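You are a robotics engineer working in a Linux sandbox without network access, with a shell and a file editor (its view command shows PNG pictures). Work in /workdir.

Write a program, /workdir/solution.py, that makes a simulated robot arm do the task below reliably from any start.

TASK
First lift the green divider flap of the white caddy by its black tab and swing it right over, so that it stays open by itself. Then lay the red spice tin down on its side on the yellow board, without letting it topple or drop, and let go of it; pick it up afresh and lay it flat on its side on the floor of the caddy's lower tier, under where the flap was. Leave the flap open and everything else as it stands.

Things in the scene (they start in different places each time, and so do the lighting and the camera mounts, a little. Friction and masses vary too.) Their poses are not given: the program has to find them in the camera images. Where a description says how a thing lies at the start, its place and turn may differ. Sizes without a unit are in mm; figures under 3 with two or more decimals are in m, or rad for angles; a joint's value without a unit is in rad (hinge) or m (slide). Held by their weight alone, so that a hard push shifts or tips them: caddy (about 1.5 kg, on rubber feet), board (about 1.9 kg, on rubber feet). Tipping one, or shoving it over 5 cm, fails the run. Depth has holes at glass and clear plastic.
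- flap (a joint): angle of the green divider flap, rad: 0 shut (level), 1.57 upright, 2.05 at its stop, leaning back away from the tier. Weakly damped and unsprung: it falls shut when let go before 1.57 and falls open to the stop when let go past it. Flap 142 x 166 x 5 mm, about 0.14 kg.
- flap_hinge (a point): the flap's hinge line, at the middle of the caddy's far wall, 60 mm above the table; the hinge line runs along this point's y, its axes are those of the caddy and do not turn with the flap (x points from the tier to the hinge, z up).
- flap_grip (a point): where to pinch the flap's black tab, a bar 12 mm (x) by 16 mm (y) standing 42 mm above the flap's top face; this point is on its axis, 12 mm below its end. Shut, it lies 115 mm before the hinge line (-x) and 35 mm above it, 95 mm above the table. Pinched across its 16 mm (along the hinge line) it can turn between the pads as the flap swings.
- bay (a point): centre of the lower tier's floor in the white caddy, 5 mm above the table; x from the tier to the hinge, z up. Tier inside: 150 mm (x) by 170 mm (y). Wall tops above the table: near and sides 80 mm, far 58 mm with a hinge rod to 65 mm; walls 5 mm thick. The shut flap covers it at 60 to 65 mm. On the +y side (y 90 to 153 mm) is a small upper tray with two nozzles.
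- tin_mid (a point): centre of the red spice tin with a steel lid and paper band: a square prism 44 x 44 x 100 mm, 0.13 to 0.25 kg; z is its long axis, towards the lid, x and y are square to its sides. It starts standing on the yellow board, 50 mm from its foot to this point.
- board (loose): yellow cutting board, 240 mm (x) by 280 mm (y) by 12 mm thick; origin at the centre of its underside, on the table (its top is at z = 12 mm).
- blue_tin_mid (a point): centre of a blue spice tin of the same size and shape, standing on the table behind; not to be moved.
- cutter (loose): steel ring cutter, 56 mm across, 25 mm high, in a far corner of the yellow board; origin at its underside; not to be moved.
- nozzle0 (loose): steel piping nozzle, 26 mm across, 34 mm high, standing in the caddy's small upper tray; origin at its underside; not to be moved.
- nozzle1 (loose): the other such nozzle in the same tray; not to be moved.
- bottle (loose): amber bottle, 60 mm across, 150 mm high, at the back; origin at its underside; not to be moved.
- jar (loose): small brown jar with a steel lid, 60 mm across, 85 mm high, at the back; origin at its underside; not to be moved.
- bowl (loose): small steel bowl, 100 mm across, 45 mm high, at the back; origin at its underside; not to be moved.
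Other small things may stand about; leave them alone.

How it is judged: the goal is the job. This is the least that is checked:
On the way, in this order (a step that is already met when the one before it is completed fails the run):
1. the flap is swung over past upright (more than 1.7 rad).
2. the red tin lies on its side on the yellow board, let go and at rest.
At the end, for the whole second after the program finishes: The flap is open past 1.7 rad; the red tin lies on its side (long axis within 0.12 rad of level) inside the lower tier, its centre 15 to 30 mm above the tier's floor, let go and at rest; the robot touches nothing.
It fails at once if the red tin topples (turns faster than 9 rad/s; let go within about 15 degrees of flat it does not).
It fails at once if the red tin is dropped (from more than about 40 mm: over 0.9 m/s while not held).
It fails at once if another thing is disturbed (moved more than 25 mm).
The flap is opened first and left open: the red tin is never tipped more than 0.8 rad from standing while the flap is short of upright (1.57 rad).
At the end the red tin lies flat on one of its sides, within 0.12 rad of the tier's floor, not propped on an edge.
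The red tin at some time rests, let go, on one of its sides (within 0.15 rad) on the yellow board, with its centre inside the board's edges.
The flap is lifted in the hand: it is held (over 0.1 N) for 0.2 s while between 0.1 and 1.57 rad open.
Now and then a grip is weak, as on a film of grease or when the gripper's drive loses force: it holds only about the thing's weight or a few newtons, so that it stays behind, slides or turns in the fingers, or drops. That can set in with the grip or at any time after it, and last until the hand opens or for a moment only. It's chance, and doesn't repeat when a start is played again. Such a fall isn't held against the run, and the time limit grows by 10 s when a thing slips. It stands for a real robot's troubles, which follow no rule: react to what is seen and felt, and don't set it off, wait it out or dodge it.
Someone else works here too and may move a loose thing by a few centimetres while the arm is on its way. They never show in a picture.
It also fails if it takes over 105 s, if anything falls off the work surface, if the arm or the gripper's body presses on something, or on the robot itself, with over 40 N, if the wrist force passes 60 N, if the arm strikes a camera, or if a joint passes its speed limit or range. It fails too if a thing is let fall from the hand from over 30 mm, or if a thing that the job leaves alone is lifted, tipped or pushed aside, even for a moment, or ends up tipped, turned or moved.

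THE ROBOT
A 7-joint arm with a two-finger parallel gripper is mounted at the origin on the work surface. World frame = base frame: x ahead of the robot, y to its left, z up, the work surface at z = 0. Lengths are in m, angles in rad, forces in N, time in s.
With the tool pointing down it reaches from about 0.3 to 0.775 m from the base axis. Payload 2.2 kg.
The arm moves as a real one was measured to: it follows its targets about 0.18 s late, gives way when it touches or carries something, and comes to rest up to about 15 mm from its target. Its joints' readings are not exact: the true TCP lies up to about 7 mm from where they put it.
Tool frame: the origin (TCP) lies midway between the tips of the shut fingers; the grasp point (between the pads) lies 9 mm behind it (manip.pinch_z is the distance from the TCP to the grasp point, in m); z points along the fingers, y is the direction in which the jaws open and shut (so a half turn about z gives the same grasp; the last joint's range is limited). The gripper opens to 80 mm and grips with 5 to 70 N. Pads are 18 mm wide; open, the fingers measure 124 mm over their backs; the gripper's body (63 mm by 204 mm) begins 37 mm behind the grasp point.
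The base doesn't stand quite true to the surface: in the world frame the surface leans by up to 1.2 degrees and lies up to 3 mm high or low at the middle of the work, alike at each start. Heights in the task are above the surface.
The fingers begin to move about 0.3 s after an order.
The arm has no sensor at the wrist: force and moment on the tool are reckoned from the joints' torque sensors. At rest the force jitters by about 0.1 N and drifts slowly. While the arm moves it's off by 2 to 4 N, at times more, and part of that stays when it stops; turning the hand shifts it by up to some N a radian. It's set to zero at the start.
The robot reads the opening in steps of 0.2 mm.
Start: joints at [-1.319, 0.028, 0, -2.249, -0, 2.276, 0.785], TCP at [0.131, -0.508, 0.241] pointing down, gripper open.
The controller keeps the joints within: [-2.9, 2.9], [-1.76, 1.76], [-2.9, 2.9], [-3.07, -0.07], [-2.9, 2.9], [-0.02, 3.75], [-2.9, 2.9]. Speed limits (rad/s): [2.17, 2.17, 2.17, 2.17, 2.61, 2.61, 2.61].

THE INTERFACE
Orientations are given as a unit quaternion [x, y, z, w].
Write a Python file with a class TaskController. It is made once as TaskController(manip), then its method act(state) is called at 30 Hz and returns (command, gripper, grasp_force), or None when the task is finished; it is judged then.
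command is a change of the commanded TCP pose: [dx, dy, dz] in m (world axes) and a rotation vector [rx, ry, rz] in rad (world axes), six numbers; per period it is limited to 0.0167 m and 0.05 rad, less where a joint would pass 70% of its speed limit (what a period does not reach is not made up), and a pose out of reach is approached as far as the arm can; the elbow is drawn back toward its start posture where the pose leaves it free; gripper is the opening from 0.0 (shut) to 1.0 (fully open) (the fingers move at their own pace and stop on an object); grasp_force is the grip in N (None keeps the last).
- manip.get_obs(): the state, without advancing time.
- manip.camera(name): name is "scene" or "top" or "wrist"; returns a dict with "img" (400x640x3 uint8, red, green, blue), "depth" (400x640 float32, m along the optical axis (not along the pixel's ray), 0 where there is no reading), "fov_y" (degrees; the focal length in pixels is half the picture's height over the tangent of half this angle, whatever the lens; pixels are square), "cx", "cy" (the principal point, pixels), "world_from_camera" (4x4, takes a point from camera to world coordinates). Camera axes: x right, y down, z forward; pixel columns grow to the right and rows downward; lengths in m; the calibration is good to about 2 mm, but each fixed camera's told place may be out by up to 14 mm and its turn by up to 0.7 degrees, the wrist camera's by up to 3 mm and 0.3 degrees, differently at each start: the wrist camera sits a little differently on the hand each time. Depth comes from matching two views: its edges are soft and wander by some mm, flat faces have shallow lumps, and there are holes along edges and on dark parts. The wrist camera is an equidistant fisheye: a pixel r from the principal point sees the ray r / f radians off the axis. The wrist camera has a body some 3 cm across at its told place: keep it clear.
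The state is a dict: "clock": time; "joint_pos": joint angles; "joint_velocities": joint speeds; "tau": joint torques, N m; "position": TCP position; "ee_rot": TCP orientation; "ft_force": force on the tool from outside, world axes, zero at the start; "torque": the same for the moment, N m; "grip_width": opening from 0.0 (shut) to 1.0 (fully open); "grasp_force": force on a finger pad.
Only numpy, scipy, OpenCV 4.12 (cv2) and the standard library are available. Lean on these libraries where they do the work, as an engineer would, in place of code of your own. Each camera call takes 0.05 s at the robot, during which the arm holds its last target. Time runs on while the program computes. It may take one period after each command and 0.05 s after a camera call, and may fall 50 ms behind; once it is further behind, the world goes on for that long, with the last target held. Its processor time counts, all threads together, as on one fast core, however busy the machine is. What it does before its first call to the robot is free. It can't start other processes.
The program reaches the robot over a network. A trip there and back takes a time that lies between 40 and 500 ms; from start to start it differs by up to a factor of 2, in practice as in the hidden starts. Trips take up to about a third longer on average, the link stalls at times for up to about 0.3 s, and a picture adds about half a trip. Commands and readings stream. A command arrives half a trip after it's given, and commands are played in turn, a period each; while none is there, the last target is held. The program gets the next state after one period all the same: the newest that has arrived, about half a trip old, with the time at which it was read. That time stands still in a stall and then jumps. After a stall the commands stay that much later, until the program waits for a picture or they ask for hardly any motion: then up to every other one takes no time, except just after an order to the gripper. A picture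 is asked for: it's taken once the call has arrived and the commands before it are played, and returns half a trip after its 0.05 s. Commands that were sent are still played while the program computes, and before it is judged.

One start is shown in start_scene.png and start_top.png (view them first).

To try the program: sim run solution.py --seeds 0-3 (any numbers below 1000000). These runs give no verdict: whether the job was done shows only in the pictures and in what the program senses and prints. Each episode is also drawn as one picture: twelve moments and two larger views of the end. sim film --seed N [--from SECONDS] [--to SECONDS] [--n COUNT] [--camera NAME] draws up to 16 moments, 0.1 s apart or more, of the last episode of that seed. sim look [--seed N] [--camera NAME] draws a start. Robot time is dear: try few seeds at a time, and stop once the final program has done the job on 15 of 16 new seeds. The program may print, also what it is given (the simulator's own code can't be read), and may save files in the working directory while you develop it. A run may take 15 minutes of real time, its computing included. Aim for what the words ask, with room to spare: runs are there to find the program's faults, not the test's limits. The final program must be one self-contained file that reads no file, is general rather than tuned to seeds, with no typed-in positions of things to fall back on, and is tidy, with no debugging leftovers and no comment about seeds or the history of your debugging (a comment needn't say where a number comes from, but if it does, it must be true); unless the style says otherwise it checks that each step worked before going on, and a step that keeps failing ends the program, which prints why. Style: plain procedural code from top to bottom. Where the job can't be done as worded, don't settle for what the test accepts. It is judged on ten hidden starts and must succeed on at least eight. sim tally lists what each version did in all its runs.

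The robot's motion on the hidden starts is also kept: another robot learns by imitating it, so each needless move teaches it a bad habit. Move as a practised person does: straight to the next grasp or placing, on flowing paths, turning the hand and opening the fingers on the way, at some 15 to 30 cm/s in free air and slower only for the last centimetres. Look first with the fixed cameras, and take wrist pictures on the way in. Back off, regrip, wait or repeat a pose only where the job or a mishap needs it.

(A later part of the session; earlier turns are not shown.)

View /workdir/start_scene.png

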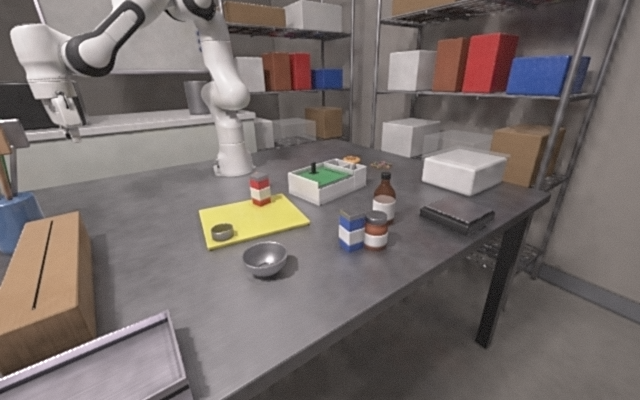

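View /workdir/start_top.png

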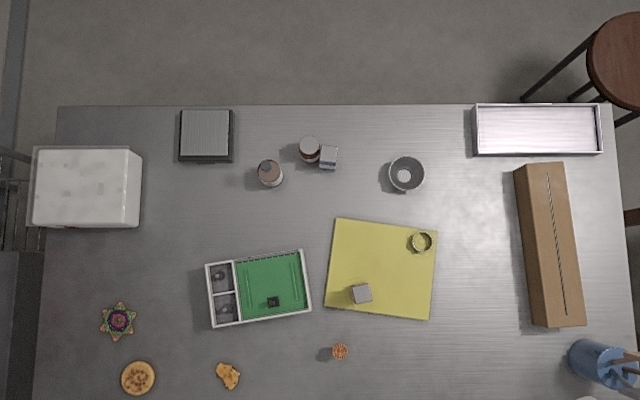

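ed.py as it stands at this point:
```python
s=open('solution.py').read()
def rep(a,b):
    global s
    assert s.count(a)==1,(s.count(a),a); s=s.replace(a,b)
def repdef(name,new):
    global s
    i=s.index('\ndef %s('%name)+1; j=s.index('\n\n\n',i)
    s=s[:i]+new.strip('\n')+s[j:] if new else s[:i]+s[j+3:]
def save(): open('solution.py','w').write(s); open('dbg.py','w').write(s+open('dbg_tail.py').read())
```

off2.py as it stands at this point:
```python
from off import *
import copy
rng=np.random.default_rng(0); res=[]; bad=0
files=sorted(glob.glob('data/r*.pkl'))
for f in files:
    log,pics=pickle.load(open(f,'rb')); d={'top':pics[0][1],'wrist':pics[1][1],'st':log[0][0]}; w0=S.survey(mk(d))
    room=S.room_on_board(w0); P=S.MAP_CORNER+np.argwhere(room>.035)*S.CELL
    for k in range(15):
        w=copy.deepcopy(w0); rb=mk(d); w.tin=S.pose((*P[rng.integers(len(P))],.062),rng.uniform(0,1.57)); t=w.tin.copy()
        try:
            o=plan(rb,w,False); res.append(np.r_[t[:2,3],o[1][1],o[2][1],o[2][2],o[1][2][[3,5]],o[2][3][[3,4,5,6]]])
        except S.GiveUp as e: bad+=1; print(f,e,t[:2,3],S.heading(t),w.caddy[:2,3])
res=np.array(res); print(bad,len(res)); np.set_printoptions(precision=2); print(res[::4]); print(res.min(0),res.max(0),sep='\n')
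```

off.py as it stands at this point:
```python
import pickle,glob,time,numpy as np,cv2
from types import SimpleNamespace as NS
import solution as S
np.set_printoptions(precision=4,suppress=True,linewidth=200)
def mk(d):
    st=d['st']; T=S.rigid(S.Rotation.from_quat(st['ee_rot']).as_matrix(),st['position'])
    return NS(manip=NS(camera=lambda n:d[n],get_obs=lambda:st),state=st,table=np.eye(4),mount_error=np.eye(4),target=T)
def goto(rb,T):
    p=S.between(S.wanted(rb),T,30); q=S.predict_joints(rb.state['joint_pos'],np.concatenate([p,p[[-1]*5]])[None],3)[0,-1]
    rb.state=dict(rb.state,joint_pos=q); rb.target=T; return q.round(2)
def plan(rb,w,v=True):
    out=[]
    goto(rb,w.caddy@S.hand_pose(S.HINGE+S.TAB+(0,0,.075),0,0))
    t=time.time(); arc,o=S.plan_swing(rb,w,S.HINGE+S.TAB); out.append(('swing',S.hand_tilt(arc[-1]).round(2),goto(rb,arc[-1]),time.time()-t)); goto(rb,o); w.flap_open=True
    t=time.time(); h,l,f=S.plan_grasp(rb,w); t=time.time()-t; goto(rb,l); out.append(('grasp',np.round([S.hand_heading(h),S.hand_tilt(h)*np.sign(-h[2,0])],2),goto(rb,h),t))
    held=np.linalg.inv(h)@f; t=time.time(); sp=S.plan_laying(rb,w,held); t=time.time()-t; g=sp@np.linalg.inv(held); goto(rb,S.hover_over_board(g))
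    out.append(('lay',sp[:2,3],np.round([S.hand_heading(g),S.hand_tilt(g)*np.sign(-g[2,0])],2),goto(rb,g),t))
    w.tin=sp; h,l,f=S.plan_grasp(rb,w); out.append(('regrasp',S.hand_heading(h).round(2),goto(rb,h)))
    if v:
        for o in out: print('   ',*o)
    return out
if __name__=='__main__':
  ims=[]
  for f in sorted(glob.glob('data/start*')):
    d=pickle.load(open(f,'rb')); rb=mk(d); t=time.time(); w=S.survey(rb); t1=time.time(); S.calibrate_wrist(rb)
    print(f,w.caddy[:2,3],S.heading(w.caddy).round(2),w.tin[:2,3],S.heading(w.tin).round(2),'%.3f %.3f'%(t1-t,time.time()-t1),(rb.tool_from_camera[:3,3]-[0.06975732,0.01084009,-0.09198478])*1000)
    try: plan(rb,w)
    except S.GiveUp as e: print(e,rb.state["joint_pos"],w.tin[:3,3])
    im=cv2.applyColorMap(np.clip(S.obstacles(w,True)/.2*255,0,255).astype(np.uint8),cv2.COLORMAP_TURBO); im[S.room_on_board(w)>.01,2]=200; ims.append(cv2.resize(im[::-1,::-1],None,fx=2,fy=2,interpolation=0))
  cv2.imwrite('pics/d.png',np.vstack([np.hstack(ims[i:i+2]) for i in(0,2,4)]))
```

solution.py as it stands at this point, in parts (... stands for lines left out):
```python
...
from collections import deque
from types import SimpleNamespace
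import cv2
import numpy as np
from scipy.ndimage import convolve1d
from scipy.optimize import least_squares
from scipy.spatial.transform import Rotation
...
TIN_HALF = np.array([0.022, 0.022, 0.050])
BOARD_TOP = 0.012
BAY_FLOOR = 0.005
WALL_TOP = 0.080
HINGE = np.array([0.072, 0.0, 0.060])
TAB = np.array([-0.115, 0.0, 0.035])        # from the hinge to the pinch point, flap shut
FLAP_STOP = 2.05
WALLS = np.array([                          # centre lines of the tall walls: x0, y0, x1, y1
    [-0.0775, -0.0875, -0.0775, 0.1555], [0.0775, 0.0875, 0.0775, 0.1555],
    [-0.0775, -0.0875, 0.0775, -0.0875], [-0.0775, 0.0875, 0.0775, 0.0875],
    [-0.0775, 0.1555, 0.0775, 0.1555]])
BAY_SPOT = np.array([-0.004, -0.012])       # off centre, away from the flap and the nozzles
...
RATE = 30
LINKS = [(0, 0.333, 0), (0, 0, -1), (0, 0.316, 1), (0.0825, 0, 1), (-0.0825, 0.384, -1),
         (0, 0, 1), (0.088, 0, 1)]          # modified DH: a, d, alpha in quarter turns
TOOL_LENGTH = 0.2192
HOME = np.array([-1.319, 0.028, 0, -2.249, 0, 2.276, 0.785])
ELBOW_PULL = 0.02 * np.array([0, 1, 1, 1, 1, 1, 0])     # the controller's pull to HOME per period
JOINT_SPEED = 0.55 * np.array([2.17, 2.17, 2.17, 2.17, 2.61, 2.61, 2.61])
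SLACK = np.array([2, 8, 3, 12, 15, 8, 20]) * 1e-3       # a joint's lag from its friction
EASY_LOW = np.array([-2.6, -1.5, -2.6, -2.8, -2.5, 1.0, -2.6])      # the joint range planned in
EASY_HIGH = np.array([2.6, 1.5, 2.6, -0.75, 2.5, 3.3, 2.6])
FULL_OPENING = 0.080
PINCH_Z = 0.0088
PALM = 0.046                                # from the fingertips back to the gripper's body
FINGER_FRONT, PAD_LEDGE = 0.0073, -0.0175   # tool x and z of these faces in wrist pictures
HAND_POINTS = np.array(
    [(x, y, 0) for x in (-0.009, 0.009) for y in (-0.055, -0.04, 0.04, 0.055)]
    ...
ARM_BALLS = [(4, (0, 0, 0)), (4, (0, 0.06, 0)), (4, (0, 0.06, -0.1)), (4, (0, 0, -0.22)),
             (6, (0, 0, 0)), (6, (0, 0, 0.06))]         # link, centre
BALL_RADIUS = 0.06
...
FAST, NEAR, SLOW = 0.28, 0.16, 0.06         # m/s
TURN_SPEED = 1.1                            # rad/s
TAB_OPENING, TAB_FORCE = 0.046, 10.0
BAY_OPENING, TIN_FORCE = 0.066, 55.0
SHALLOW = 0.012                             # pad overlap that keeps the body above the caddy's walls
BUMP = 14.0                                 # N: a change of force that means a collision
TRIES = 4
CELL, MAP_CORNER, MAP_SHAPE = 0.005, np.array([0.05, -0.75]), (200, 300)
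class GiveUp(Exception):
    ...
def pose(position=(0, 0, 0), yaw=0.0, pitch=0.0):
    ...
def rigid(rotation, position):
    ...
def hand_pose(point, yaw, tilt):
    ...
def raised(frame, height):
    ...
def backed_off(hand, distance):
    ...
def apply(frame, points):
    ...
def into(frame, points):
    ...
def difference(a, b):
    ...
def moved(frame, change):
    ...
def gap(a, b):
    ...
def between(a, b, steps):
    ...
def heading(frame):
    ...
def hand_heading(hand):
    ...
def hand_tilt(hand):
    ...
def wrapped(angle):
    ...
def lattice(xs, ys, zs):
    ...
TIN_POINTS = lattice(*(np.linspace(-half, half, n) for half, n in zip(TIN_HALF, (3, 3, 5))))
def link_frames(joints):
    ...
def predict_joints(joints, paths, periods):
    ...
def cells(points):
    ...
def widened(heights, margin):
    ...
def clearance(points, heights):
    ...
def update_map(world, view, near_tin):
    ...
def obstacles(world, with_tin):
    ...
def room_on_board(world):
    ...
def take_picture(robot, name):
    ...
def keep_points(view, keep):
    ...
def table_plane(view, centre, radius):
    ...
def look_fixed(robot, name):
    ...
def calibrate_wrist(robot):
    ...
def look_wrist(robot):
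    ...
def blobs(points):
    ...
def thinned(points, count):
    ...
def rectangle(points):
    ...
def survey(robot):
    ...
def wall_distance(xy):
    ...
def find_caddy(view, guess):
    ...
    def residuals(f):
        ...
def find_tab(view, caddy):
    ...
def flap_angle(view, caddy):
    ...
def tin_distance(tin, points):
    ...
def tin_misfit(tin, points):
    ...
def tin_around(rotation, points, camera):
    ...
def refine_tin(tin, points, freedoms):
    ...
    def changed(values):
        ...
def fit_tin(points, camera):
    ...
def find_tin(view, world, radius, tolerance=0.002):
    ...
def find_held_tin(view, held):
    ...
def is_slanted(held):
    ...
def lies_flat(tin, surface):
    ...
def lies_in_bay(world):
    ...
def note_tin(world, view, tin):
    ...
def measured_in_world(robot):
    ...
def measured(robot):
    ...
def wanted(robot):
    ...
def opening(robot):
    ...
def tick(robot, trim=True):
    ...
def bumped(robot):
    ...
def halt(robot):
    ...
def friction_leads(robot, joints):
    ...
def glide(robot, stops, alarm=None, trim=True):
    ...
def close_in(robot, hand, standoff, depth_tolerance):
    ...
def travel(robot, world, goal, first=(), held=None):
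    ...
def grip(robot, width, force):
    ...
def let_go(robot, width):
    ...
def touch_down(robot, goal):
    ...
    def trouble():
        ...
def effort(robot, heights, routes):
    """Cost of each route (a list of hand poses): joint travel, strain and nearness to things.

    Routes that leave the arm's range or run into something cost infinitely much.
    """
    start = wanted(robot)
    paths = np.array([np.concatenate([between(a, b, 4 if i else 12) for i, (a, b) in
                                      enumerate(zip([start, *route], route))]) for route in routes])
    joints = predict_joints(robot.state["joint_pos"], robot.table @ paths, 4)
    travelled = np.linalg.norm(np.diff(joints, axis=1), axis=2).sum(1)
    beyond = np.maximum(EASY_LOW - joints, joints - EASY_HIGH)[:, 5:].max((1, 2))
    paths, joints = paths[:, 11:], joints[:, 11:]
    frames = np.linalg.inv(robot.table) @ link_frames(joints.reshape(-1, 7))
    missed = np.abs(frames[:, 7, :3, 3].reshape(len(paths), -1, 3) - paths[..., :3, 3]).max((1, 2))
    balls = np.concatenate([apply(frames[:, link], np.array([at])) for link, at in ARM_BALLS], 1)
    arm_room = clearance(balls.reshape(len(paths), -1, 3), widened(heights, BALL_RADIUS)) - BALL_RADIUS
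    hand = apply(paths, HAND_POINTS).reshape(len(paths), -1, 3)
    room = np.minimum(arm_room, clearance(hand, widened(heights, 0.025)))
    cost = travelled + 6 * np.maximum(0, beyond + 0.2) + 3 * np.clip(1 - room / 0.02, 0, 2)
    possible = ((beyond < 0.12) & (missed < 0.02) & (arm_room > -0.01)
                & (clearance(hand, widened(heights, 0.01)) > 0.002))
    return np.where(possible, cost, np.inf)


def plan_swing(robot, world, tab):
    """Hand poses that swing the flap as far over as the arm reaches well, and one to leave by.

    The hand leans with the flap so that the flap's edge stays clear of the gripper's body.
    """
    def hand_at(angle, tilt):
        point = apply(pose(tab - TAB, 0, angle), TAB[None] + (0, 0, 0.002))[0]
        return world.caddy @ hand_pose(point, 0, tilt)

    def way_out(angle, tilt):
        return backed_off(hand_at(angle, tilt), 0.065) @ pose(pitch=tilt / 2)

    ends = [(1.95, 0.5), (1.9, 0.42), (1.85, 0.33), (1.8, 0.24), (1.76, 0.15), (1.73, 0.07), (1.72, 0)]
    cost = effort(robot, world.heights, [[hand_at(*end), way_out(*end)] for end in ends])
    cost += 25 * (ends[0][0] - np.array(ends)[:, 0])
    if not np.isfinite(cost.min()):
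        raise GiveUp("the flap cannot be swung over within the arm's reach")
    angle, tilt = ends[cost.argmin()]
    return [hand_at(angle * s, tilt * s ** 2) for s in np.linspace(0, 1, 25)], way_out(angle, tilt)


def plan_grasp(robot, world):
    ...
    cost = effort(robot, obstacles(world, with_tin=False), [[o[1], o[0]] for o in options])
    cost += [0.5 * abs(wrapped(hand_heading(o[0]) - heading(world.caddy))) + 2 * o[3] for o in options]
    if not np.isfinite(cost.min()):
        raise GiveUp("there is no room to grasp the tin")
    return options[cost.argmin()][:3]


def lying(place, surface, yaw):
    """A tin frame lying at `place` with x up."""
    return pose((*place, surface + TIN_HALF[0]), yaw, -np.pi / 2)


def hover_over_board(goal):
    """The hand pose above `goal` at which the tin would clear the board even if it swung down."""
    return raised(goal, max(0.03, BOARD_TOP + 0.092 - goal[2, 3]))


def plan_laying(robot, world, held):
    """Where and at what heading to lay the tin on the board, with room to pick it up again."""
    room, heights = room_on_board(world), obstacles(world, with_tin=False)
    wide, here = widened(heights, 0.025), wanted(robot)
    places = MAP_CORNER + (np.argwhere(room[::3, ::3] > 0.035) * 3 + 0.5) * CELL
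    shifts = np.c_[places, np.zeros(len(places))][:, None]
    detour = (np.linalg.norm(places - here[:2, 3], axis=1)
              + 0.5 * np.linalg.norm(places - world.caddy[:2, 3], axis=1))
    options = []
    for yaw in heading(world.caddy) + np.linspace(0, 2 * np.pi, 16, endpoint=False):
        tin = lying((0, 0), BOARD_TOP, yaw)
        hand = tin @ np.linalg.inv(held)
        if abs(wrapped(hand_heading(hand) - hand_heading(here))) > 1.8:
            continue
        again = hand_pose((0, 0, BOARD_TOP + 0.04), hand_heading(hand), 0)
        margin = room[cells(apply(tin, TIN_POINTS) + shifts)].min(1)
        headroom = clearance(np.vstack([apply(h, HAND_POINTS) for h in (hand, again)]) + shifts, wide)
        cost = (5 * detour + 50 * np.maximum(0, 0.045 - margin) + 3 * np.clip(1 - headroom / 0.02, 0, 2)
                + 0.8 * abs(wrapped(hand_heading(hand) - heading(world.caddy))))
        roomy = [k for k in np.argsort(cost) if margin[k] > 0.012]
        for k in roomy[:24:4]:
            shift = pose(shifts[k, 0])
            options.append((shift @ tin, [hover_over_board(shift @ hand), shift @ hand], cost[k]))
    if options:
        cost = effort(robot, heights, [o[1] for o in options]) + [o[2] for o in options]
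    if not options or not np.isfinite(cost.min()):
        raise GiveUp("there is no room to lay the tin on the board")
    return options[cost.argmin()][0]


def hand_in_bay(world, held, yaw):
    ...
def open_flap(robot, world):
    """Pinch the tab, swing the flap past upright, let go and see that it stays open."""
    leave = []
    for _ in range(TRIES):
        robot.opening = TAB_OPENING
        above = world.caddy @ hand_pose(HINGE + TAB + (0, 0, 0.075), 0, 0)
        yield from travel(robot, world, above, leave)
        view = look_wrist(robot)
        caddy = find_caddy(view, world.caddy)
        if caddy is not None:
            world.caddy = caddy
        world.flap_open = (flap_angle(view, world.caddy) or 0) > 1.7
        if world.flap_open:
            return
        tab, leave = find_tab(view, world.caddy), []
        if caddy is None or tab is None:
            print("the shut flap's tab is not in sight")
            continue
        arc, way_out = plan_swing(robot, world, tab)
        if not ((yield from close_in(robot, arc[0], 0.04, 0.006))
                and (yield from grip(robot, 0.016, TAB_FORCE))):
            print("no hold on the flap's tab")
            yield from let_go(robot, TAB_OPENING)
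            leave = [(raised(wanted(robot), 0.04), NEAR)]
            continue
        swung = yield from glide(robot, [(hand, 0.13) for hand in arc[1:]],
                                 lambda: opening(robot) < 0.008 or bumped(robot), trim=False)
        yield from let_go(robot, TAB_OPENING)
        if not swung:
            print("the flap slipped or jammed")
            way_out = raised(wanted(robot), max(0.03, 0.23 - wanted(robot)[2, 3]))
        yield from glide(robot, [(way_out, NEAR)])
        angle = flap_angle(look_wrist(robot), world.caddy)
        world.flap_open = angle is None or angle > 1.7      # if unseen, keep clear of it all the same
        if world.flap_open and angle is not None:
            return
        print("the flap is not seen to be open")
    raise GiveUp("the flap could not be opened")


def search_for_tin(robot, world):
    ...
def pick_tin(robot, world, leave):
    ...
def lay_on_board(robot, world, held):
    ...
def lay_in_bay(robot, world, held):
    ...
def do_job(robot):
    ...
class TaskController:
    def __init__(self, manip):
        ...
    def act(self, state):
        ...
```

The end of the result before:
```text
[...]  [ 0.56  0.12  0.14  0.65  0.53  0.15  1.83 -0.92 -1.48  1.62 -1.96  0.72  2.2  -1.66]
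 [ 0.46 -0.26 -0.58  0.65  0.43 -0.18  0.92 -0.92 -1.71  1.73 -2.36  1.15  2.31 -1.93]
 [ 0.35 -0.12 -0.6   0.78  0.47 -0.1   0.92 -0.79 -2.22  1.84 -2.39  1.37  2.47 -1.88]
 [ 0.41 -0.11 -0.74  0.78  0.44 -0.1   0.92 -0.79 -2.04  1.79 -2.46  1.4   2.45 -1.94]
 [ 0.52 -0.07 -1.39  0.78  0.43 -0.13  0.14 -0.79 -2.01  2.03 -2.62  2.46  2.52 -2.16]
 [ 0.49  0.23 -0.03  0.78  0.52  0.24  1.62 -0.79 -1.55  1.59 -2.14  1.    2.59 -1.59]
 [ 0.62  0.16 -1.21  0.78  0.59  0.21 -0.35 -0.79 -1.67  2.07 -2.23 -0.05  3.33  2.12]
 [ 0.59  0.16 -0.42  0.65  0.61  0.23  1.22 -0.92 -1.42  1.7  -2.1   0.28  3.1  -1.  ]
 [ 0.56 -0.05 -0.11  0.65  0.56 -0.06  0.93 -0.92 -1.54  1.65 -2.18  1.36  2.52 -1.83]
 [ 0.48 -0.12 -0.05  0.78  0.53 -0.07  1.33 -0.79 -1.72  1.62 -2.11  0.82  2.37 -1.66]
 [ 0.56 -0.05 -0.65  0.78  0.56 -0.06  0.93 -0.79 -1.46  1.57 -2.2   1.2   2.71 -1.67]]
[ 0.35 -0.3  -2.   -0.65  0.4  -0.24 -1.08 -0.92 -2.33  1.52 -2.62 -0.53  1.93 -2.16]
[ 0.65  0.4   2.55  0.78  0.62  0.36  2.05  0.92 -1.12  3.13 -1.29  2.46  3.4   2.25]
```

```bash
cd /workdir; python3 - <<'E'
from ed import *
rep("2.5, 3.3, 2.6]","2.5, 3.45, 2.6]")
rep("hand_heading(here))) > 1.8","hand_heading(here))) > 2.5")
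rep("6 * np.maximum(0, beyond + 0.2)","10 * np.maximum(0, beyond + 0.2)")
rep("(beyond < 0.12)","(beyond < 0.15)")
save()
E
OMP_NUM_THREADS=1 python3 off2.py
```

```text
0 90
[[ 0.61 -0.19 -1.15  0.65  0.59 -0.18  1.28 -0.92 -1.34  1.72 -1.7   0.61  2.13 -1.53]
 [ 0.55 -0.27 -2.    0.78  0.56 -0.22  0.49 -0.79 -1.82  2.14 -2.25  0.24  3.15 -0.88]
 [ 0.53 -0.21  0.05  0.65  0.53 -0.16  1.28 -0.92 -1.56  1.7  -1.93  0.72  2.17 -1.66]
 [ 0.47 -0.3   0.66  0.78  0.55 -0.24  0.89 -0.79 -1.84  1.98 -2.    0.86  2.47 -1.53]
 [ 0.49  0.39 -0.97  0.78  0.55  0.3   1.27 -0.79 -1.81  2.22 -2.22 -0.    3.25 -0.57]
 [ 0.59  0.41 -0.96  0.78  0.58  0.36  1.27 -0.79 -1.33  2.03 -2.04  0.01  3.22 -0.49]
 [ 0.53  0.23 -0.17  0.78  0.52  0.26  1.66 -0.79 -1.41  1.56 -2.11  0.92  2.61 -1.55]
 [ 0.57  0.35 -1.04  0.78  0.55  0.3   1.27 -0.79 -1.6   2.15 -2.22 -0.03  3.25 -0.55]
 [ 0.49  0.2  -0.26  0.78  0.53  0.15  1.83 -0.79 -1.69  1.69 -2.01  0.68  2.31 -1.6 ]
 [ 0.6   0.18 -1.33  0.78  0.61  0.21  1.04 -0.79 -1.81  2.22 -2.18 -0.05  3.28 -0.47]
 [ 0.58  0.18 -1.26  0.78  0.59  0.2   1.04 -0.79 -1.85  2.18 -2.24 -0.05  3.3  -0.5 ]
 [ 0.65  0.24 -0.09 -0.65  0.58  0.24  1.44  0.92 -2.    3.22 -1.09 -0.37  1.57  0.07]
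 [ 0.41 -0.09 -0.07  0.78  0.4  -0.09  1.31 -0.79 -2.01  1.75 -2.46  0.99  2.32 -1.95]
 [ 0.45 -0.05 -0.85  0.78  0.47 -0.1   0.92 -0.79 -2.06  1.86 -2.39  1.37  2.48 -1.88]
 [ 0.36 -0.07 -0.42  0.78  0.4  -0.09  1.31 -0.79 -2.24  1.85 -2.46  0.99  2.31 -1.95]
 [ 0.65  0.23  1.52  0.65  0.62  0.24  1.62 -0.92 -1.2   1.81 -1.74  0.82  2.4  -1.46]
 [ 0.53  0.14 -0.04  0.78  0.52  0.17  1.62 -0.79 -1.46  1.52 -2.17  0.94  2.49 -1.65]
 [ 0.63  0.23  1.45  0.65  0.62  0.24  1.62 -0.92 -1.28  1.81 -1.74  0.82  2.4  -1.46]
 [ 0.59  0.16 -0.42  0.65  0.53  0.17  1.62 -0.92 -1.42  1.7  -2.09  0.9   2.42 -1.67]
 [ 0.44 -0.17 -0.77  0.78  0.55 -0.04  0.93 -0.79 -1.87  1.71 -2.24  1.37  2.63 -1.77]
 [ 0.53 -0.01 -0.9   0.78  0.55 -0.04  0.93 -0.79 -1.78  1.8  -2.24  1.34  2.66 -1.75]
 [ 0.46  0.04 -1.22  0.78  0.56 -0.06  0.93 -0.79 -2.25  2.1  -2.19  1.31  2.61 -1.71]
 [ 0.56  0.   -0.69  0.78  0.55 -0.04  0.93 -0.79 -1.57  1.65 -2.24  1.33  2.67 -1.75]]
[ 0.35 -0.3  -2.   -0.65  0.4  -0.24 -0.35 -0.92 -2.33  1.52 -2.46 -0.53  1.57 -1.95]
[ 0.65  0.41  2.55  0.78  0.64  0.36  2.05  0.92 -1.2   3.22 -1.09  1.41  3.52  2.43]
```

```bash
cd /workdir; python3 - <<'E'
from ed import *
rep("""    start = wanted(robot)
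    paths = np.array([np.concatenate([between(a, b, 4 if i else 12) for i, (a, b) in
                                      enumerate(zip([start, *route], route))]) for route in routes])
""","""    start = wanted(robot)
    paths = np.array([np.concatenate(list(map(between, [start, *route], route, (12, 4, 10, 8))))
                      for route in routes])
""")
rep('''Cost of each route (a list of hand poses): joint travel, strain and nearness to things.

    Routes that leave the arm's range or run into something cost infinitely much.''','''Cost of each route (up to four hand poses): joint travel, strain and nearness to things.

    Routes that leave the arm's range, or run into something after their first pose, cost inf.''')
repdef('plan_grasp','''
def lying(place, yaw):
    """A tin frame lying on the board at `place`, with x up."""
    return pose((*place, BOARD_TOP + TIN_HALF[0]), yaw, -np.pi / 2)


def hover_over_board(goal):
    """The hand pose above `goal` at which the tin would clear the board even if it swung down."""
    return raised(goal, max(0.03, BOARD_TOP + 0.095 - goal[2, 3]))


def plan_grasp(robot, world):
    """The best grasp of the tin: the hand's pose, the pose to look from, and the tin's frame.

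    A lying tin is taken square-on at its middle, with the pad tips only. A standing one is taken
    near its top on a slant, so that the hand ends on the opposite slant when the tin is laid down.
    In the tin's frame, x leaves the side that faces the hand, which will be uppermost.
    """
    tin = world.tin if world.tin[2, 2] >= 0 else world.tin @ pose(pitch=np.pi)
    standing = tin[2, 2] > 0.6
    if standing:
        holds, standoff = [((0.005, 0, 0.028), np.pi / 4 + d, 2 * abs(d)) for d in (0, -0.13, 0.13)], 0.085
    else:
        x = TIN_HALF[0] - SHALLOW + PINCH_Z
        holds, standoff = [((x, 0, 0), np.pi / 2, 0), ((x + 0.004, 0, 0), np.pi / 2, 3)], 0.06
    options, cost = [], []
    for side, flip, (point, slant, penalty) in product(range(4), (0, np.pi), holds):
        frame = tin @ pose(yaw=side * np.pi / 2)
        hand = frame @ hand_pose(point, 0, slant) @ pose(yaw=flip)
        if hand_tilt(hand) < 1.0:
            options.append((hand, backed_off(hand, standoff), frame))
            cost.append(penalty)
    heights = obstacles(world, with_tin=False)
    reach = effort(robot, heights, [(lookout, hand) for hand, lookout, _ in options]) + cost
    if not np.isfinite(reach.min()):
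        raise GiveUp("there is no room to grasp the tin")
    if not standing:
        return options[reach.argmin()]

    # Of the good grasps, take the one that leads most easily to laying down and on to the caddy.
    room = room_on_board(world)
    middle = MAP_CORNER + CELL * np.array(np.unravel_index(room.argmax(), MAP_SHAPE))
    onward = hand_pose((*middle, 0.2), heading(world.caddy), 0)
    trials, routes = list(product(np.argsort(reach)[:7], (-1.2, -0.6, 0, 0.6, 1.2))), []
    for k, turn in trials:
        hand, lookout, frame = options[k]
        laid = lying(middle, heading(frame) + turn) @ np.linalg.inv(frame) @ hand
        routes.append((lookout, hand, hover_over_board(laid), onward))
    whole = effort(robot, heights, routes) + [cost[k] for k, _ in trials]
    return options[trials[whole.argmin()][0] if np.isfinite(whole.min()) else reach.argmin()]
''')
import ed
i=ed.s.index('def lying(place, surface'); j=ed.s.index('def plan_laying'); ed.s=ed.s[:i]+ed.s[j:]
rep("lying((0, 0), BOARD_TOP, yaw)","lying((0, 0), yaw)")
rep("from types import","from itertools import product\nfrom types import")
save()
E
OMP_NUM_THREADS=1 python3 off2.py;OMP_NUM_THREADS=1 python3 off.py | grep -A1 ' grasp'
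```

```text
0 90
[[ 0.61 -0.19  1.99  0.79  0.58 -0.16  0.89 -0.79 -2.03  2.69 -2.06  0.86  2.65 -1.47]
 [ 0.55 -0.27  1.15  0.79  0.55 -0.24  0.89 -0.79 -1.87  2.22 -2.    0.86  2.47 -1.53]
 [ 0.53 -0.21  0.05  0.66  0.53 -0.16  1.28 -0.92 -1.55  1.69 -1.93  0.72  2.17 -1.66]
 [ 0.47 -0.3   0.66  0.79  0.55 -0.24  0.89 -0.79 -1.84  1.98 -2.    0.87  2.46 -1.53]
 [ 0.49  0.39  2.17 -0.79  0.52  0.36 -0.31  0.79 -1.82  2.25 -1.07  0.29  1.59  1.44]
 [ 0.59  0.41  2.18 -0.79  0.58  0.35  1.66  0.79 -1.33  2.04 -0.95 -0.33  1.64 -0.03]
 [ 0.53  0.23  1.4   0.79  0.52  0.26  1.66 -0.79 -1.63  1.78 -2.1   1.03  2.54 -1.61]
 [ 0.57  0.35  2.1  -0.79  0.53  0.35  2.05  0.79 -1.6   2.16 -1.6  -0.53  2.1  -0.08]
 [ 0.49  0.2   1.31  0.79  0.53  0.15  1.83 -0.79 -1.82  1.83 -2.    0.73  2.28 -1.63]
 [ 0.6   0.18  1.81 -0.79  0.55  0.17  0.65  0.79 -1.82  2.24 -1.12 -0.11  1.44  0.53]
 [ 0.58  0.18  1.88 -0.79  0.55  0.2   0.65  0.79 -1.85  2.2  -1.   -0.1   1.38  0.56]
 [ 0.65  0.24  1.48  0.66  0.62  0.21  1.44 -0.92 -1.11  1.74 -1.86  0.97  2.55 -1.51]
 [ 0.41 -0.09 -0.07  0.79  0.4  -0.09  1.31 -0.79 -2.01  1.75 -2.46  0.99  2.31 -1.95]
 [ 0.45 -0.05  2.29 -0.79  0.44 -0.1   0.14  0.79 -2.06  1.86 -1.81 -0.13  1.77  0.58]
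 [ 0.36 -0.07  1.15  0.92  0.46 -0.1   1.71 -0.66 -2.49  2.04 -2.16  0.56  2.23 -1.82]
 [ 0.65  0.23  1.52 -0.79  0.53  0.18  0.05  0.79 -1.75  2.51 -1.17  0.1   1.45  0.99]
 [ 0.53  0.14  1.53  0.79  0.52  0.17  1.62 -0.79 -1.91  2.01 -2.16  1.    2.45 -1.68]
 [ 0.63  0.23  1.45 -0.79  0.53  0.18  0.05  0.79 -1.86  2.6  -1.17  0.1   1.45  0.99]
 [ 0.59  0.16  2.72 -0.66  0.61  0.24  1.62  0.92 -1.42  1.7  -1.16 -0.42  1.71 -0.04]
 [ 0.44 -0.17  0.81  0.92  0.55 -0.04  0.93 -0.66 -2.08  1.91 -2.25  1.29  2.71 -1.62]
 [ 0.53 -0.01  2.25 -0.79  0.53 -0.04 -0.25  0.79 -1.78  1.81 -1.34  0.06  1.53  0.89]
 [ 0.46  0.04  1.93 -0.79  0.5  -0.04 -0.25  0.79 -2.25  2.11 -1.52  0.07  1.61  0.88]
 [ 0.56  0.    2.45 -0.79  0.52 -0.09  0.15  0.79 -1.57  1.66 -1.44 -0.1   1.59  0.58]]
[ 0.35 -0.3  -2.22 -0.92  0.4  -0.24 -1.03 -0.92 -2.49  1.51 -2.64 -0.53  1.38 -1.95]
[ 0.65  0.41  2.97  0.92  0.64  0.36  2.05  0.92 -1.11  3.14 -0.95  1.41  3.37  2.17]
    grasp [ 2.48 -0.79] [ 0.02  0.75  0.33 -1.69  0.43  1.9  -1.63] 0.059940338134765625
    lay [0.5475 0.2125] [0.05 0.79] [ 0.25  1.17  0.09 -0.95  0.11  1.36  1.03] 0.04922151565551758
--
    grasp [ 1.83 -0.79] [-0.05  0.83  0.48 -1.67  0.64  2.35 -1.24] 0.040143489837646484
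    lay [0.5175 0.2725] [1.26 0.79] [ 0.8   1.01 -0.21 -1.3  -0.26  1.64  0.26] 0.03699135780334473
--
    grasp [-0.17  0.79] [-0.26  0.6  -0.05 -1.86 -0.07  1.68  0.68] 0.0632925033569336
    lay [ 0.4725 -0.0425] [ 1.33 -0.79] [-0.69  0.51  0.33 -2.31  0.99  2.38 -1.81] 0.0527644157409668
--
    grasp [-0.01  0.66] [-0.33  0.79 -0.13 -1.5  -0.17  1.68  0.42] 0.05696725845336914
    lay [ 0.5625 -0.2075] [ 1.28 -0.92] [-0.98  0.87  0.41 -1.73  0.62  2.09 -1.58] 0.0320286750793457
--
    grasp [1.23 0.79] [ 0.11  0.31 -0.22 -2.43 -0.94  2.24  0.24] 0.03782153129577637
    lay [ 0.4275 -0.1325] [ 1.31 -0.79] [-0.84  0.5   0.25 -2.31  0.86  2.27 -1.86] 0.03012394905090332
--
    grasp [1.3  0.79] [ 0.69  0.72 -0.23 -1.7  -0.41  1.81  0.19] 0.03655552864074707
    lay [0.5475 0.1525] [ 1.83 -0.79] [-0.31  0.72  0.37 -1.95  0.69  2.27 -1.6 ] 0.030095815658569336
```

```bash
cd /workdir; python3 - <<'E'
from ed import *
rep("cost.append(penalty)","cost.append(penalty + (3 if standing and flip else 0))     # would end with the camera low")
save()
E
OMP_NUM_THREADS=1 python3 off2.py | tail -26; cat > sm.sh <<'E'
grep -v -e look_wrist -e 'plan_swing' -e ' find_tab' -e ' survey' -e 'let_go' | sed -e 's/ off \[[^]]*\]//' -e 's/ y\[[^]]*\]//' | cut -c1-150
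E
sim run dbg.py --seeds 6-13 > out1.txt; grep -v -E 'look_wrist|plan_|find_|survey|let_go|travel True|flap_angle' out1.txt | sed -e 's/ off \[[^]]*\]//' | cut -c1-150
```

```text
0 90
[[ 0.61 -0.19  1.99  0.79  0.58 -0.16  0.89 -0.79 -2.03  2.69 -2.06  0.86  2.65 -1.47]
 [ 0.55 -0.27  1.15  0.79  0.55 -0.24  0.89 -0.79 -1.87  2.22 -2.    0.86  2.47 -1.53]
 [ 0.53 -0.21  0.05  0.66  0.53 -0.16  1.28 -0.92 -1.55  1.69 -1.93  0.72  2.17 -1.66]
 [ 0.47 -0.3   0.66  0.79  0.55 -0.24  0.89 -0.79 -1.84  1.98 -2.    0.87  2.46 -1.53]
 [ 0.49  0.39  2.17  0.79  0.55  0.32 -0.31 -0.79 -1.74  2.11 -2.17 -0.18  3.15  2.35]
 [ 0.59  0.41  2.18  0.79  0.56  0.35 -0.31 -0.79 -1.34  2.05 -2.05 -0.24  3.07  2.39]
 [ 0.53  0.23  1.4   0.79  0.52  0.26  1.66 -0.79 -1.63  1.78 -2.1   1.03  2.54 -1.61]
 [ 0.57  0.35  2.1   0.79  0.56  0.35 -0.31 -0.79 -1.55  2.09 -2.05 -0.27  3.07  2.41]
 [ 0.49  0.2   1.31  0.79  0.53  0.15  1.83 -0.79 -1.82  1.83 -2.    0.73  2.28 -1.63]
 [ 0.6   0.18  1.81  0.79  0.55  0.15  1.44 -0.79 -1.74  2.11 -2.14  1.09  2.56 -1.64]
 [ 0.58  0.18  1.88  0.79  0.55  0.15  1.44 -0.79 -1.86  2.18 -2.14  1.09  2.56 -1.64]
 [ 0.65  0.24  1.48  0.66  0.62  0.21  1.44 -0.92 -1.11  1.74 -1.86  0.97  2.55 -1.51]
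 [ 0.41 -0.09 -0.07  0.79  0.4  -0.09  1.31 -0.79 -2.01  1.75 -2.46  0.99  2.31 -1.95]
 [ 0.45 -0.05 -0.85  0.92  0.47 -0.1   0.92 -0.66 -1.97  1.72 -2.4   1.3   2.61 -1.77]
 [ 0.36 -0.07  1.15  0.92  0.46 -0.1   1.71 -0.66 -2.49  2.04 -2.16  0.56  2.23 -1.82]
 [ 0.65  0.23  1.52  0.66  0.62  0.24  1.62 -0.92 -1.19  1.8  -1.74  0.82  2.4  -1.45]
 [ 0.53  0.14  1.53  0.79  0.52  0.17  1.62 -0.79 -1.91  2.01 -2.16  1.    2.45 -1.68]
 [ 0.63  0.23  1.45  0.66  0.62  0.24  1.62 -0.92 -1.28  1.8  -1.74  0.82  2.4  -1.45]
 [ 0.59  0.16  1.15  0.79  0.55  0.2   2.4  -0.79 -1.4   1.66 -1.55  0.38  1.87 -1.69]
 [ 0.44 -0.17  0.81  0.92  0.55 -0.04  0.93 -0.66 -2.08  1.91 -2.25  1.29  2.71 -1.62]
 [ 0.53 -0.01  2.25  0.66  0.53 -0.04  0.93 -0.92 -2.34  2.68 -2.41  0.24  3.05 -1.14]
 [ 0.46  0.04  0.35  0.66  0.52 -0.04  1.33 -0.92 -2.02  1.87 -2.15  0.98  2.28 -1.79]
 [ 0.56  0.   -2.26  0.92  0.53 -0.09 -1.03 -0.66 -2.28  2.46 -2.45 -0.07  3.22  2.24]]
[ 0.35 -0.3  -2.26 -0.79  0.4  -0.24 -1.08 -0.92 -2.49  1.51 -2.64 -0.33  1.53 -1.97]
[ 0.65  0.41  2.65  0.92  0.64  0.36  2.4   0.79 -1.11  2.69 -1.34  1.41  3.4   2.5 ]
seed 6: ran (29.24 s, 0.23 s of it while the program computed)
  peaks (forces smoothed over 0.04 s; joint_speed as a share of its limit): {'wrist_N': 6.57, 'joint_speed': 0.55}
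  printed:
    5.24 close_in True dt 1.00 err [-1.  -2.   5.7] [ 0.3  0.3 -0.2] F [-6.5 -2.8  0.6] w 46.1 0.0 q [ 0.   0.3  0.5 -2.4 -0.3  2.6  1.6]
    6.04 grip True dt 0.80 err [ 2.2  1.1 -1.7] [-0.5 -0.2 -0.2] F [-10.7  -0.9   5.8] w 15.8 10.0 q [ 0.2  0.3  0.4 -2.4 -0.2  2.6  1.6]
    12.97 close_in True dt 1.22 err [1.9 4.4 1. ] [-0.2  0.6 -0.3] F [-7.2 -5.1  3.5] w 80.0 0.0 q [ 0.1  0.6 -0.2 -1.9 -0.5  1.9  0.2]
    13.97 grip True dt 0.99 err [-0.  -1.5 -3.9] [-0.4 -0.   0.1] F [-7.5 -7.   0.8] w 43.4 54.9 q [ 0.1  0.6 -0.2 -1.9 -0.5  1.9  0.2]
    17.72 touch_down True dt 1.33 err [-0.9 -0.7  1.6] [-0.7  0.1  0.5] F [-6.6 -5.5 -4.3] w 43.4 54.9 q [-0.6  0.6  0.2 -2.1  0.8  2.2 -1.7]
    21.29 close_in True dt 1.17 err [0.3 0.3 1.7] [ 0.4 -0.4 -0.2] F [-5.3 -7.8  1.4] w 80.0 0.0 q [-0.1  0.4  0.  -2.3 -0.   2.7 -0.8]
    22.32 grip True dt 1.03 err [0.5 0.2 1.1] [-0.1 -0.4 -0. ] F [-6.5 -7.1  1.8] w 43.2 54.9 q [-0.1  0.4  0.  -2.3 -0.   2.7 -0.8]
    26.01 touch_down True dt 1.23 err [-2.  -1.7  2. ] [-0.1  0.1 -0.3] F [-7.8 -2.5 -2. ] w 43.2 54.9 q [ 0.5  0.4  0.  -2.3 -0.   2.7  1.4]
    27.82 done: the flap is open and the tin lies in the lower tier
    27.82 /workdir/data/r21003_10243.pkl mount [ 0.0693  0.0083 -0.0896]
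seed 7: ran (27.85 s, 0.22 s of it while the program computed)
  peaks (forces smoothed over 0.04 s; joint_speed as a share of its limit): {'wrist_N': 5.59, 'joint_speed': 0.53}
  printed:
    4.01 close_in True dt 0.98 err [-2.2  0.7  5.7] [ 0.6  0.  -0.1] F [-2.3  2.1 -0.4] w 46.1 0.0 q [-0.5  0.4  0.2 -2.2 -0.2  2.5  0.8]
    4.80 grip True dt 0.79 err [2.5 0.6 1.7] [-0.6  0.1  0.3] F [-5.   0.5  4.4] w 15.8 10.0 q [-0.4  0.4  0.2 -2.1 -0.2  2.5  0.8]
    12.20 close_in True dt 1.47 err [ 6.2  2.4 -3.1] [-0.4  0.3 -0.4] F [-3.  -0.3 -0.4] w 80.0 0.0 q [ 0.6  0.6  0.  -1.8 -0.3  1.7  0.5]
    13.30 grip True dt 1.10 err [-1.3  0.5  0.7] [-0.4 -0.7 -0.7] F [-3.   1.5  1.4] w 43.4 54.9 q [ 0.6  0.6 -0.  -1.9 -0.3  1.7  0.5]
    17.02 touch_down True dt 1.10 err [-1.5 -3.1  1.9] [ 0.  -0.   0.1] F [-4.1 -6.1 -3.7] w 43.4 54.9 q [ 0.   0.7  0.3 -1.9  0.7  2.2 -1.6]
    20.08 close_in True dt 0.97 err [-0.2  1.7  1.9] [ 0.5  0.1 -0.6] F [-3.  -4.   1.7] w 80.0 0.0 q [ 0.6  0.5  0.  -2.1 -0.   2.6 -0.8]
    20.95 grip True dt 0.87 err [0.6 0.5 0.7] [ 0.2 -0.2  0. ] F [-4.2 -2.5  1.8] w 43.4 55.0 q [ 0.6  0.5  0.  -2.1 -0.   2.6 -0.8]
    24.77 touch_down True dt 1.27 err [-3.1  2.3  2. ] [-0.5  0.4 -0.2] F [-1.8 -4.3  0.1] w 43.4 55.0 q [-0.2  0.6 -0.1 -2.   0.   2.6 -2.5]
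    26.43 done: the flap is open and the tin lies in the lower tier
    26.43 /workdir/data/r21003_10244.pkl mount [ 0.0693  0.0103 -0.0905]
seed 8: ran (28.31 s, 0.23 s of it while the program computed)
  peaks (forces smoothed over 0.04 s; joint_speed as a share of its limit): {'wrist_N': 5.87, 'joint_speed': 0.57}
  printed:
    5.13 close_in True dt 1.00 err [-0.7 -1.8  5.6] [ 0.3  0.2 -0.1] F [10.   2.1 -0.2] w 46.1 0.0 q [-0.   0.2  0.4 -2.5 -0.2  2.7  1.2]
    5.92 grip True dt 0.79 err [2.4 1.7 0.5] [-0.4 -0.3  0.4] F [10.7  0.5 -0.2] w 16.0 10.7 q [ 0.1  0.2  0.3 -2.4 -0.2  2.7  1.2]
    13.07 close_in True dt 1.08 err [-4.2  4.6  1.7] [ 0.1  0.4 -0.3] F [ 6.5 11.6 -3.8] w 80.0 0.0 q [ 0.2  0.7 -0.2 -1.8 -0.7  2.3 -0.2]
    13.94 grip True dt 0.87 err [-0.8 -1.1 -1.1] [-0.2 -0.4  0.2] F [ 7.7 13.6 -5.4] w 43.4 54.9 q [ 0.3  0.7 -0.2 -1.8 -0.7  2.3 -0.2]
    17.42 touch_down True dt 1.17 err [-3.4 -3.5  1.5] [-0.   0.4 -0.1] F [ 8.3  4.2 -0.6] w 43.4 55.0 q [-0.9  0.7  0.5 -2.1  1.1  2.5 -1.7]
    20.89 close_in True dt 1.01 err [-1.1  3.5  2.2] [-0.3  0.1 -0.1] F [9.8 8.3 0.8] w 80.0 0.0 q [-0.1  0.6 -0.  -2.   0.   2.6 -0.3]
    21.76 grip True dt 0.87 err [ 2.2 -0.1  2.7] [-0.2 -0.3 -0. ] F [10.1  7.2 -0.3] w 43.2 55.0 q [-0.1  0.6 -0.  -2.   0.   2.6 -0.3]
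    25.02 touch_down True dt 1.26 err [-1.3 -0.7  1.5] [ 0.4 -0.2 -0.5] F [10.8  4.1 -1.6] w 43.2 55.0 q [ 0.4  0.4  0.  -2.3 -0.   2.7  1. ]
    26.88 done: the flap is open and the tin lies in the lower tier
    26.88 /workdir/data/r21014_10245.pkl mount [ 0.07    0.0104 -0.0902]
seed 9: ran (26.99 s, 0.2 s of it while the program computed)
  peaks (forces smoothed over 0.04 s; joint_speed as a share of its limit): {'wrist_N': 6.89, 'joint_speed': 0.5}
  printed:
    3.88 close_in True dt 0.93 err [-4.8 -0.3  2.3] [ 0.7  1.  -0.5] F [-0.6  2.5 -2.2] w 46.1 0.0 q [-0.6  0.3  0.2 -2.3 -0.2  2.6  0.7]
    4.68 grip True dt 0.80 err [-1.1  0.9 -5.5] [-0.2  0.3  0.1] F [-3.7  3.1 -1.3] w 15.8 10.0 q [-0.5  0.3  0.2 -2.3 -0.2  2.6  0.7]
    11.90 close_in True dt 1.38 err [ 6.   3.5 -2.4] [ 0.4  0.  -0.9] F [-5.7  0.5 -3.5] w 80.0 0.0 q [ 0.6  0.9 -0.1 -1.4 -0.5  1.5  0.2]
    12.77 grip True dt 0.87 err [-0.6  0.6  1.6] [-0.4 -0.6 -0.2] F [-5.   2.6 -2.1] w 43.4 54.9 q [ 0.6  0.9 -0.2 -1.4 -0.4  1.5  0.2]
    16.12 touch_down True dt 1.10 err [-3.2 -2.5  0.6] [0.  0.1 0.1] F [-6.7  0.7 -3.4] w 43.4 54.9 q [-0.1  0.9  0.3 -1.6  0.5  2.2 -1.3]
    19.02 close_in True dt 0.96 err [1.3 2.  2.3] [ 0.2 -0.2 -0.3] F [-7.4  0.3 -1.3] w 80.0 0.0 q [ 0.3  0.7  0.  -1.7 -0.   2.4 -0.8]
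    19.89 grip True dt 0.88 err [1.6 1.5 0.7] [ 0.2 -0.3  0.1] F [-6.8 -0.3 -2.2] w 43.4 55.0 q [ 0.3  0.8  0.  -1.7 -0.   2.4 -0.8]
    23.86 touch_down True dt 1.27 err [-1.8  2.6  1.4] [-0.9  0.2 -0.2] F [-3.5  2.2 -2.7] w 43.4 55.0 q [-0.1  0.5 -0.2 -2.2  0.1  2.7  0.5]
    25.52 done: the flap is open and the tin lies in the lower tier
    25.52 /workdir/data/r21010_10247.pkl mount [ 0.0695  0.0082 -0.0908]
seed 10: ran (19.91 s, 0.32 s of it while the program computed)
  peaks (forces smoothed over 0.04 s; joint_speed as a share of its limit): {'wrist_N': 5.41, 'joint_speed': 0.55}
  printed:
    5.07 close_in True dt 1.01 err [-1.5 -1.9  5.7] [ 0.3  0.3 -0.1] F [-0.5 -3.2 -0.7] w 46.1 0.0 q [-0.   0.3  0.4 -2.3 -0.2  2.6  1.5]
    5.87 grip True dt 0.80 err [ 2.8  0.6 -0. ] [-0.7 -0.4  0.3] F [-1.5 -5.1 -1.5] w 15.8 10.0 q [ 0.1  0.4  0.3 -2.3 -0.2  2.6  1.5]
    12.53 the tin is not where it was expected
    15.37 the tin is not where it was expected
    18.48 stopped: the tin is nowhere to be seen
    18.48 /workdir/data/r21041_12363.pkl mount [ 0.0713  0.0112 -0.0915]
seed 11: ran (30.51 s, 0.19 s of it while the program computed)
  peaks (forces smoothed over 0.04 s; joint_speed as a share of its limit): {'wrist_N': 7.86, 'joint_speed': 0.56}
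  printed:
    5.45 close_in True dt 1.10 err [-1.6 -1.9  4.6] [ 0.4  0.5 -0.2] F [ 1.8 -1.4  1.7] w 46.1 0.0 q [ 0.1  0.4  0.5 -2.3 -0.3  2.6  1.9]
    6.32 grip True dt 0.87 err [ 2.   1.2 -2.4] [-0.6 -0.1 -1. ] F [-0.6 -2.2  1.7] w 16.0 9.9 q [ 0.2  0.4  0.3 -2.2 -0.3  2.6  1.9]
    14.18 close_in True dt 1.19 err [2.4 2.7 2.8] [ 0.2  0.5 -0.2] F [ 6.   4.9 -0.6] w 80.0 0.0 q [-0.3  0.4 -0.3 -2.2 -0.7  2.1  0.2]
    15.12 grip True dt 0.94 err [-0.5 -0.2 -2.9] [ 0.   0.1 -0. ] F [ 4.4  3.6 -0.6] w 43.4 55.0 q [-0.3  0.4 -0.3 -2.3 -0.7  2.1  0.2]
    18.70 touch_down True dt 1.20 err [-2.3  0.9  1.9] [-0.1  0.7  0.2] F [ 0.8  0.6 -0.7] w 43.4 55.0 q [-1.   0.4  0.1 -2.3  1.   2.3 -1.8]
    22.18 close_in True dt 1.07 err [-0.   0.9  1.9] [ 0.  -0.5 -0.1] F [2.4 1.8 1.1] w 80.0 0.0 q [-0.6  0.3  0.  -2.5 -0.1  2.8 -0.7]
    23.08 grip True dt 0.90 err [-0.4  0.4  0.8] [-0.2 -0.3  0. ] F [4.4 1.8 0.6] w 43.4 55.1 q [-0.6  0.3 -0.  -2.5 -0.1  2.8 -0.7]
    27.23 touch_down True dt 1.27 err [-2.  -1.9  1.8] [ 0.3  0.5 -0.2] F [ 3.7 -0.4  0.7] w 43.4 54.9 q [ 0.4  0.5  0.1 -2.2 -0.1  2.7  1.7]
    29.06 done: the flap is open and the tin lies in the lower tier
    29.06 /workdir/data/r21062_12366.pkl mount [ 0.0718  0.0087 -0.0913]
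seed 12: ran (28.77 s, 0.23 s of it while the program computed)
  peaks (forces smoothed over 0.04 s; joint_speed as a share of its limit): {'wrist_N': 6.88, 'joint_speed': 0.53}
  printed:
    3.77 close_in True dt 1.17 err [-3.8 -0.3  4.1] [ 0.5 -0.1 -0.3] F [-1.  -0.2 -2. ] w 46.1 0.0 q [-0.7  0.3  0.2 -2.3 -0.1  2.6  0.6]
    4.75 grip True dt 0.98 err [ 2.2 -0.3  1.2] [-0.4  0.1  0.3] F [-1.7  1.  -0.3] w 15.8 10.0 q [-0.6  0.3  0.1 -2.3 -0.1  2.6  0.6]
    13.16 close_in True dt 1.77 err [-0.4 -0.7 -7.5] [-0.6  0.1 -0.3] F [-0.4  2.   0.2] w 80.0 0.0 q [ 0.5  0.6 -0.1 -1.9 -0.6  1.9  0.3]
    14.10 grip True dt 0.94 err [ 1.4 -2.1 -0.1] [-0.9 -0.5  0.8] F [1.1 0.5 1.9] w 43.4 54.8 q [ 0.6  0.6 -0.1 -1.9 -0.6  1.9  0.2]
    17.73 touch_down True dt 1.10 err [-1.6 -1.   1.9] [-0.  -0.1  0. ] F [-0.6  1.6 -2.9] w 43.4 54.8 q [ 0.   0.7  0.2 -1.9  0.4  2.  -1.9]
    20.93 close_in True dt 1.03 err [-0.2  0.   2. ] [ 0.4  0.  -0.1] F [-0.2  3.2  0.4] w 80.0 0.0 q [ 0.3  0.3  0.1 -2.4 -0.1  2.8 -1.3]
    21.79 grip True dt 0.87 err [-0.1 -0.   1.3] [ 0.  -0.2  0.1] F [-1.1  2.4  1.1] w 43.4 54.6 q [ 0.4  0.3  0.  -2.4 -0.1  2.8 -1.3]
    25.62 touch_down True dt 1.30 err [-2.6  3.   0.9] [-0.4  0.5 -0.3] F [-0.9  4.9 -0.9] w 43.4 54.6 q [-0.4  0.5 -0.1 -2.2  0.1  2.7 -2.7]
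    27.35 done: the flap is open and the tin lies in the lower tier
    27.35 /workdir/data/r21059_12766.pkl mount [ 0.0682  0.0094 -0.0898]
seed 13: ran (28.29 s, 0.2 s of it while the program computed)
  peaks (forces smoothed over 0.04 s; joint_speed as a share of its limit): {'wrist_N': 6.08, 'joint_speed': 0.58}
  printed:
    3.56 close_in True dt 0.92 err [-4.   0.   4.8] [ 0.9  0.6 -0.4] F [ 4.2 -3.4  0.7] w 46.1 0.0 q [-0.7  0.3  0.2 -2.3 -0.1  2.6  0.5]
    4.36 grip True dt 0.80 err [-0.4  1.5 -4.2] [0.1 0.2 0.2] F [-3.5 -4.5  4.2] w 15.8 10.0 q [-0.7  0.3  0.1 -2.3 -0.1  2.6  0.5]
    12.50 close_in True dt 1.20 err [-6.6 -1.8  3. ] [ 0.2  0.4 -0.4] F [4.1 5.9 0.5] w 80.0 0.0 q [ 0.7  0.5 -0.1 -2.1 -1.5  2.4  0.1]
    13.36 grip True dt 0.86 err [-1.8  0.2  1.7] [ 0.1 -0.1  0.3] F [3.8 2.7 1.8] w 43.4 54.9 q [ 0.7  0.5 -0.2 -2.1 -1.5  2.4  0.1]
    17.07 touch_down True dt 1.13 err [-2.5 -2.6  1.5] [-0.1  0.5 -0.3] F [ 7.9 -3.4 -3.5] w 43.4 54.9 q [-0.5  0.6  0.6 -2.3  0.9  2.8 -1.4]
    20.25 close_in True dt 1.03 err [-1.6  1.1  1.8] [ 0.1  0.1 -0.3] F [ 6.8 -2.   0.6] w 80.0 0.0 q [ 0.3  0.5  0.1 -2.2 -0.1  2.7 -0.3]
    21.11 grip True dt 0.86 err [1.8 0.2 2.1] [-0.2 -0.3  0.2] F [ 8.4 -1.7  2.2] w 43.2 55.0 q [ 0.3  0.5  0.  -2.2 -0.1  2.7 -0.3]
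    25.27 touch_down True dt 1.31 err [-1.8  2.8  1.2] [-0.5  0.5  0.3] F [ 4.4 -3.2  1.4] w 43.2 55.0 q [-0.3  0.5 -0.2 -2.2  0.1  2.7  0.3]
    26.89 done: the flap is open and the tin lies in the lower tier
    26.89 /workdir/data/r21061_12915.pkl mount [ 0.0695  0.008  -0.0903]
seed 6 drawn, picture: /workdir/pics/film_21_6.png
seed 7 drawn, picture: /workdir/pics/film_21_7.png
seed 8 drawn, picture: /workdir/pics/film_21_8.png
seed 9 drawn, picture: /workdir/pics/film_21_9.png
seed 10 drawn, picture: /workdir/pics/film_21_10.png
seed 11 drawn, picture: /workdir/pics/film_21_11.png
seed 12 drawn, picture: /workdir/pics/film_21_12.png
seed 13 drawn, picture: /workdir/pics/film_21_13.png
8 run
```

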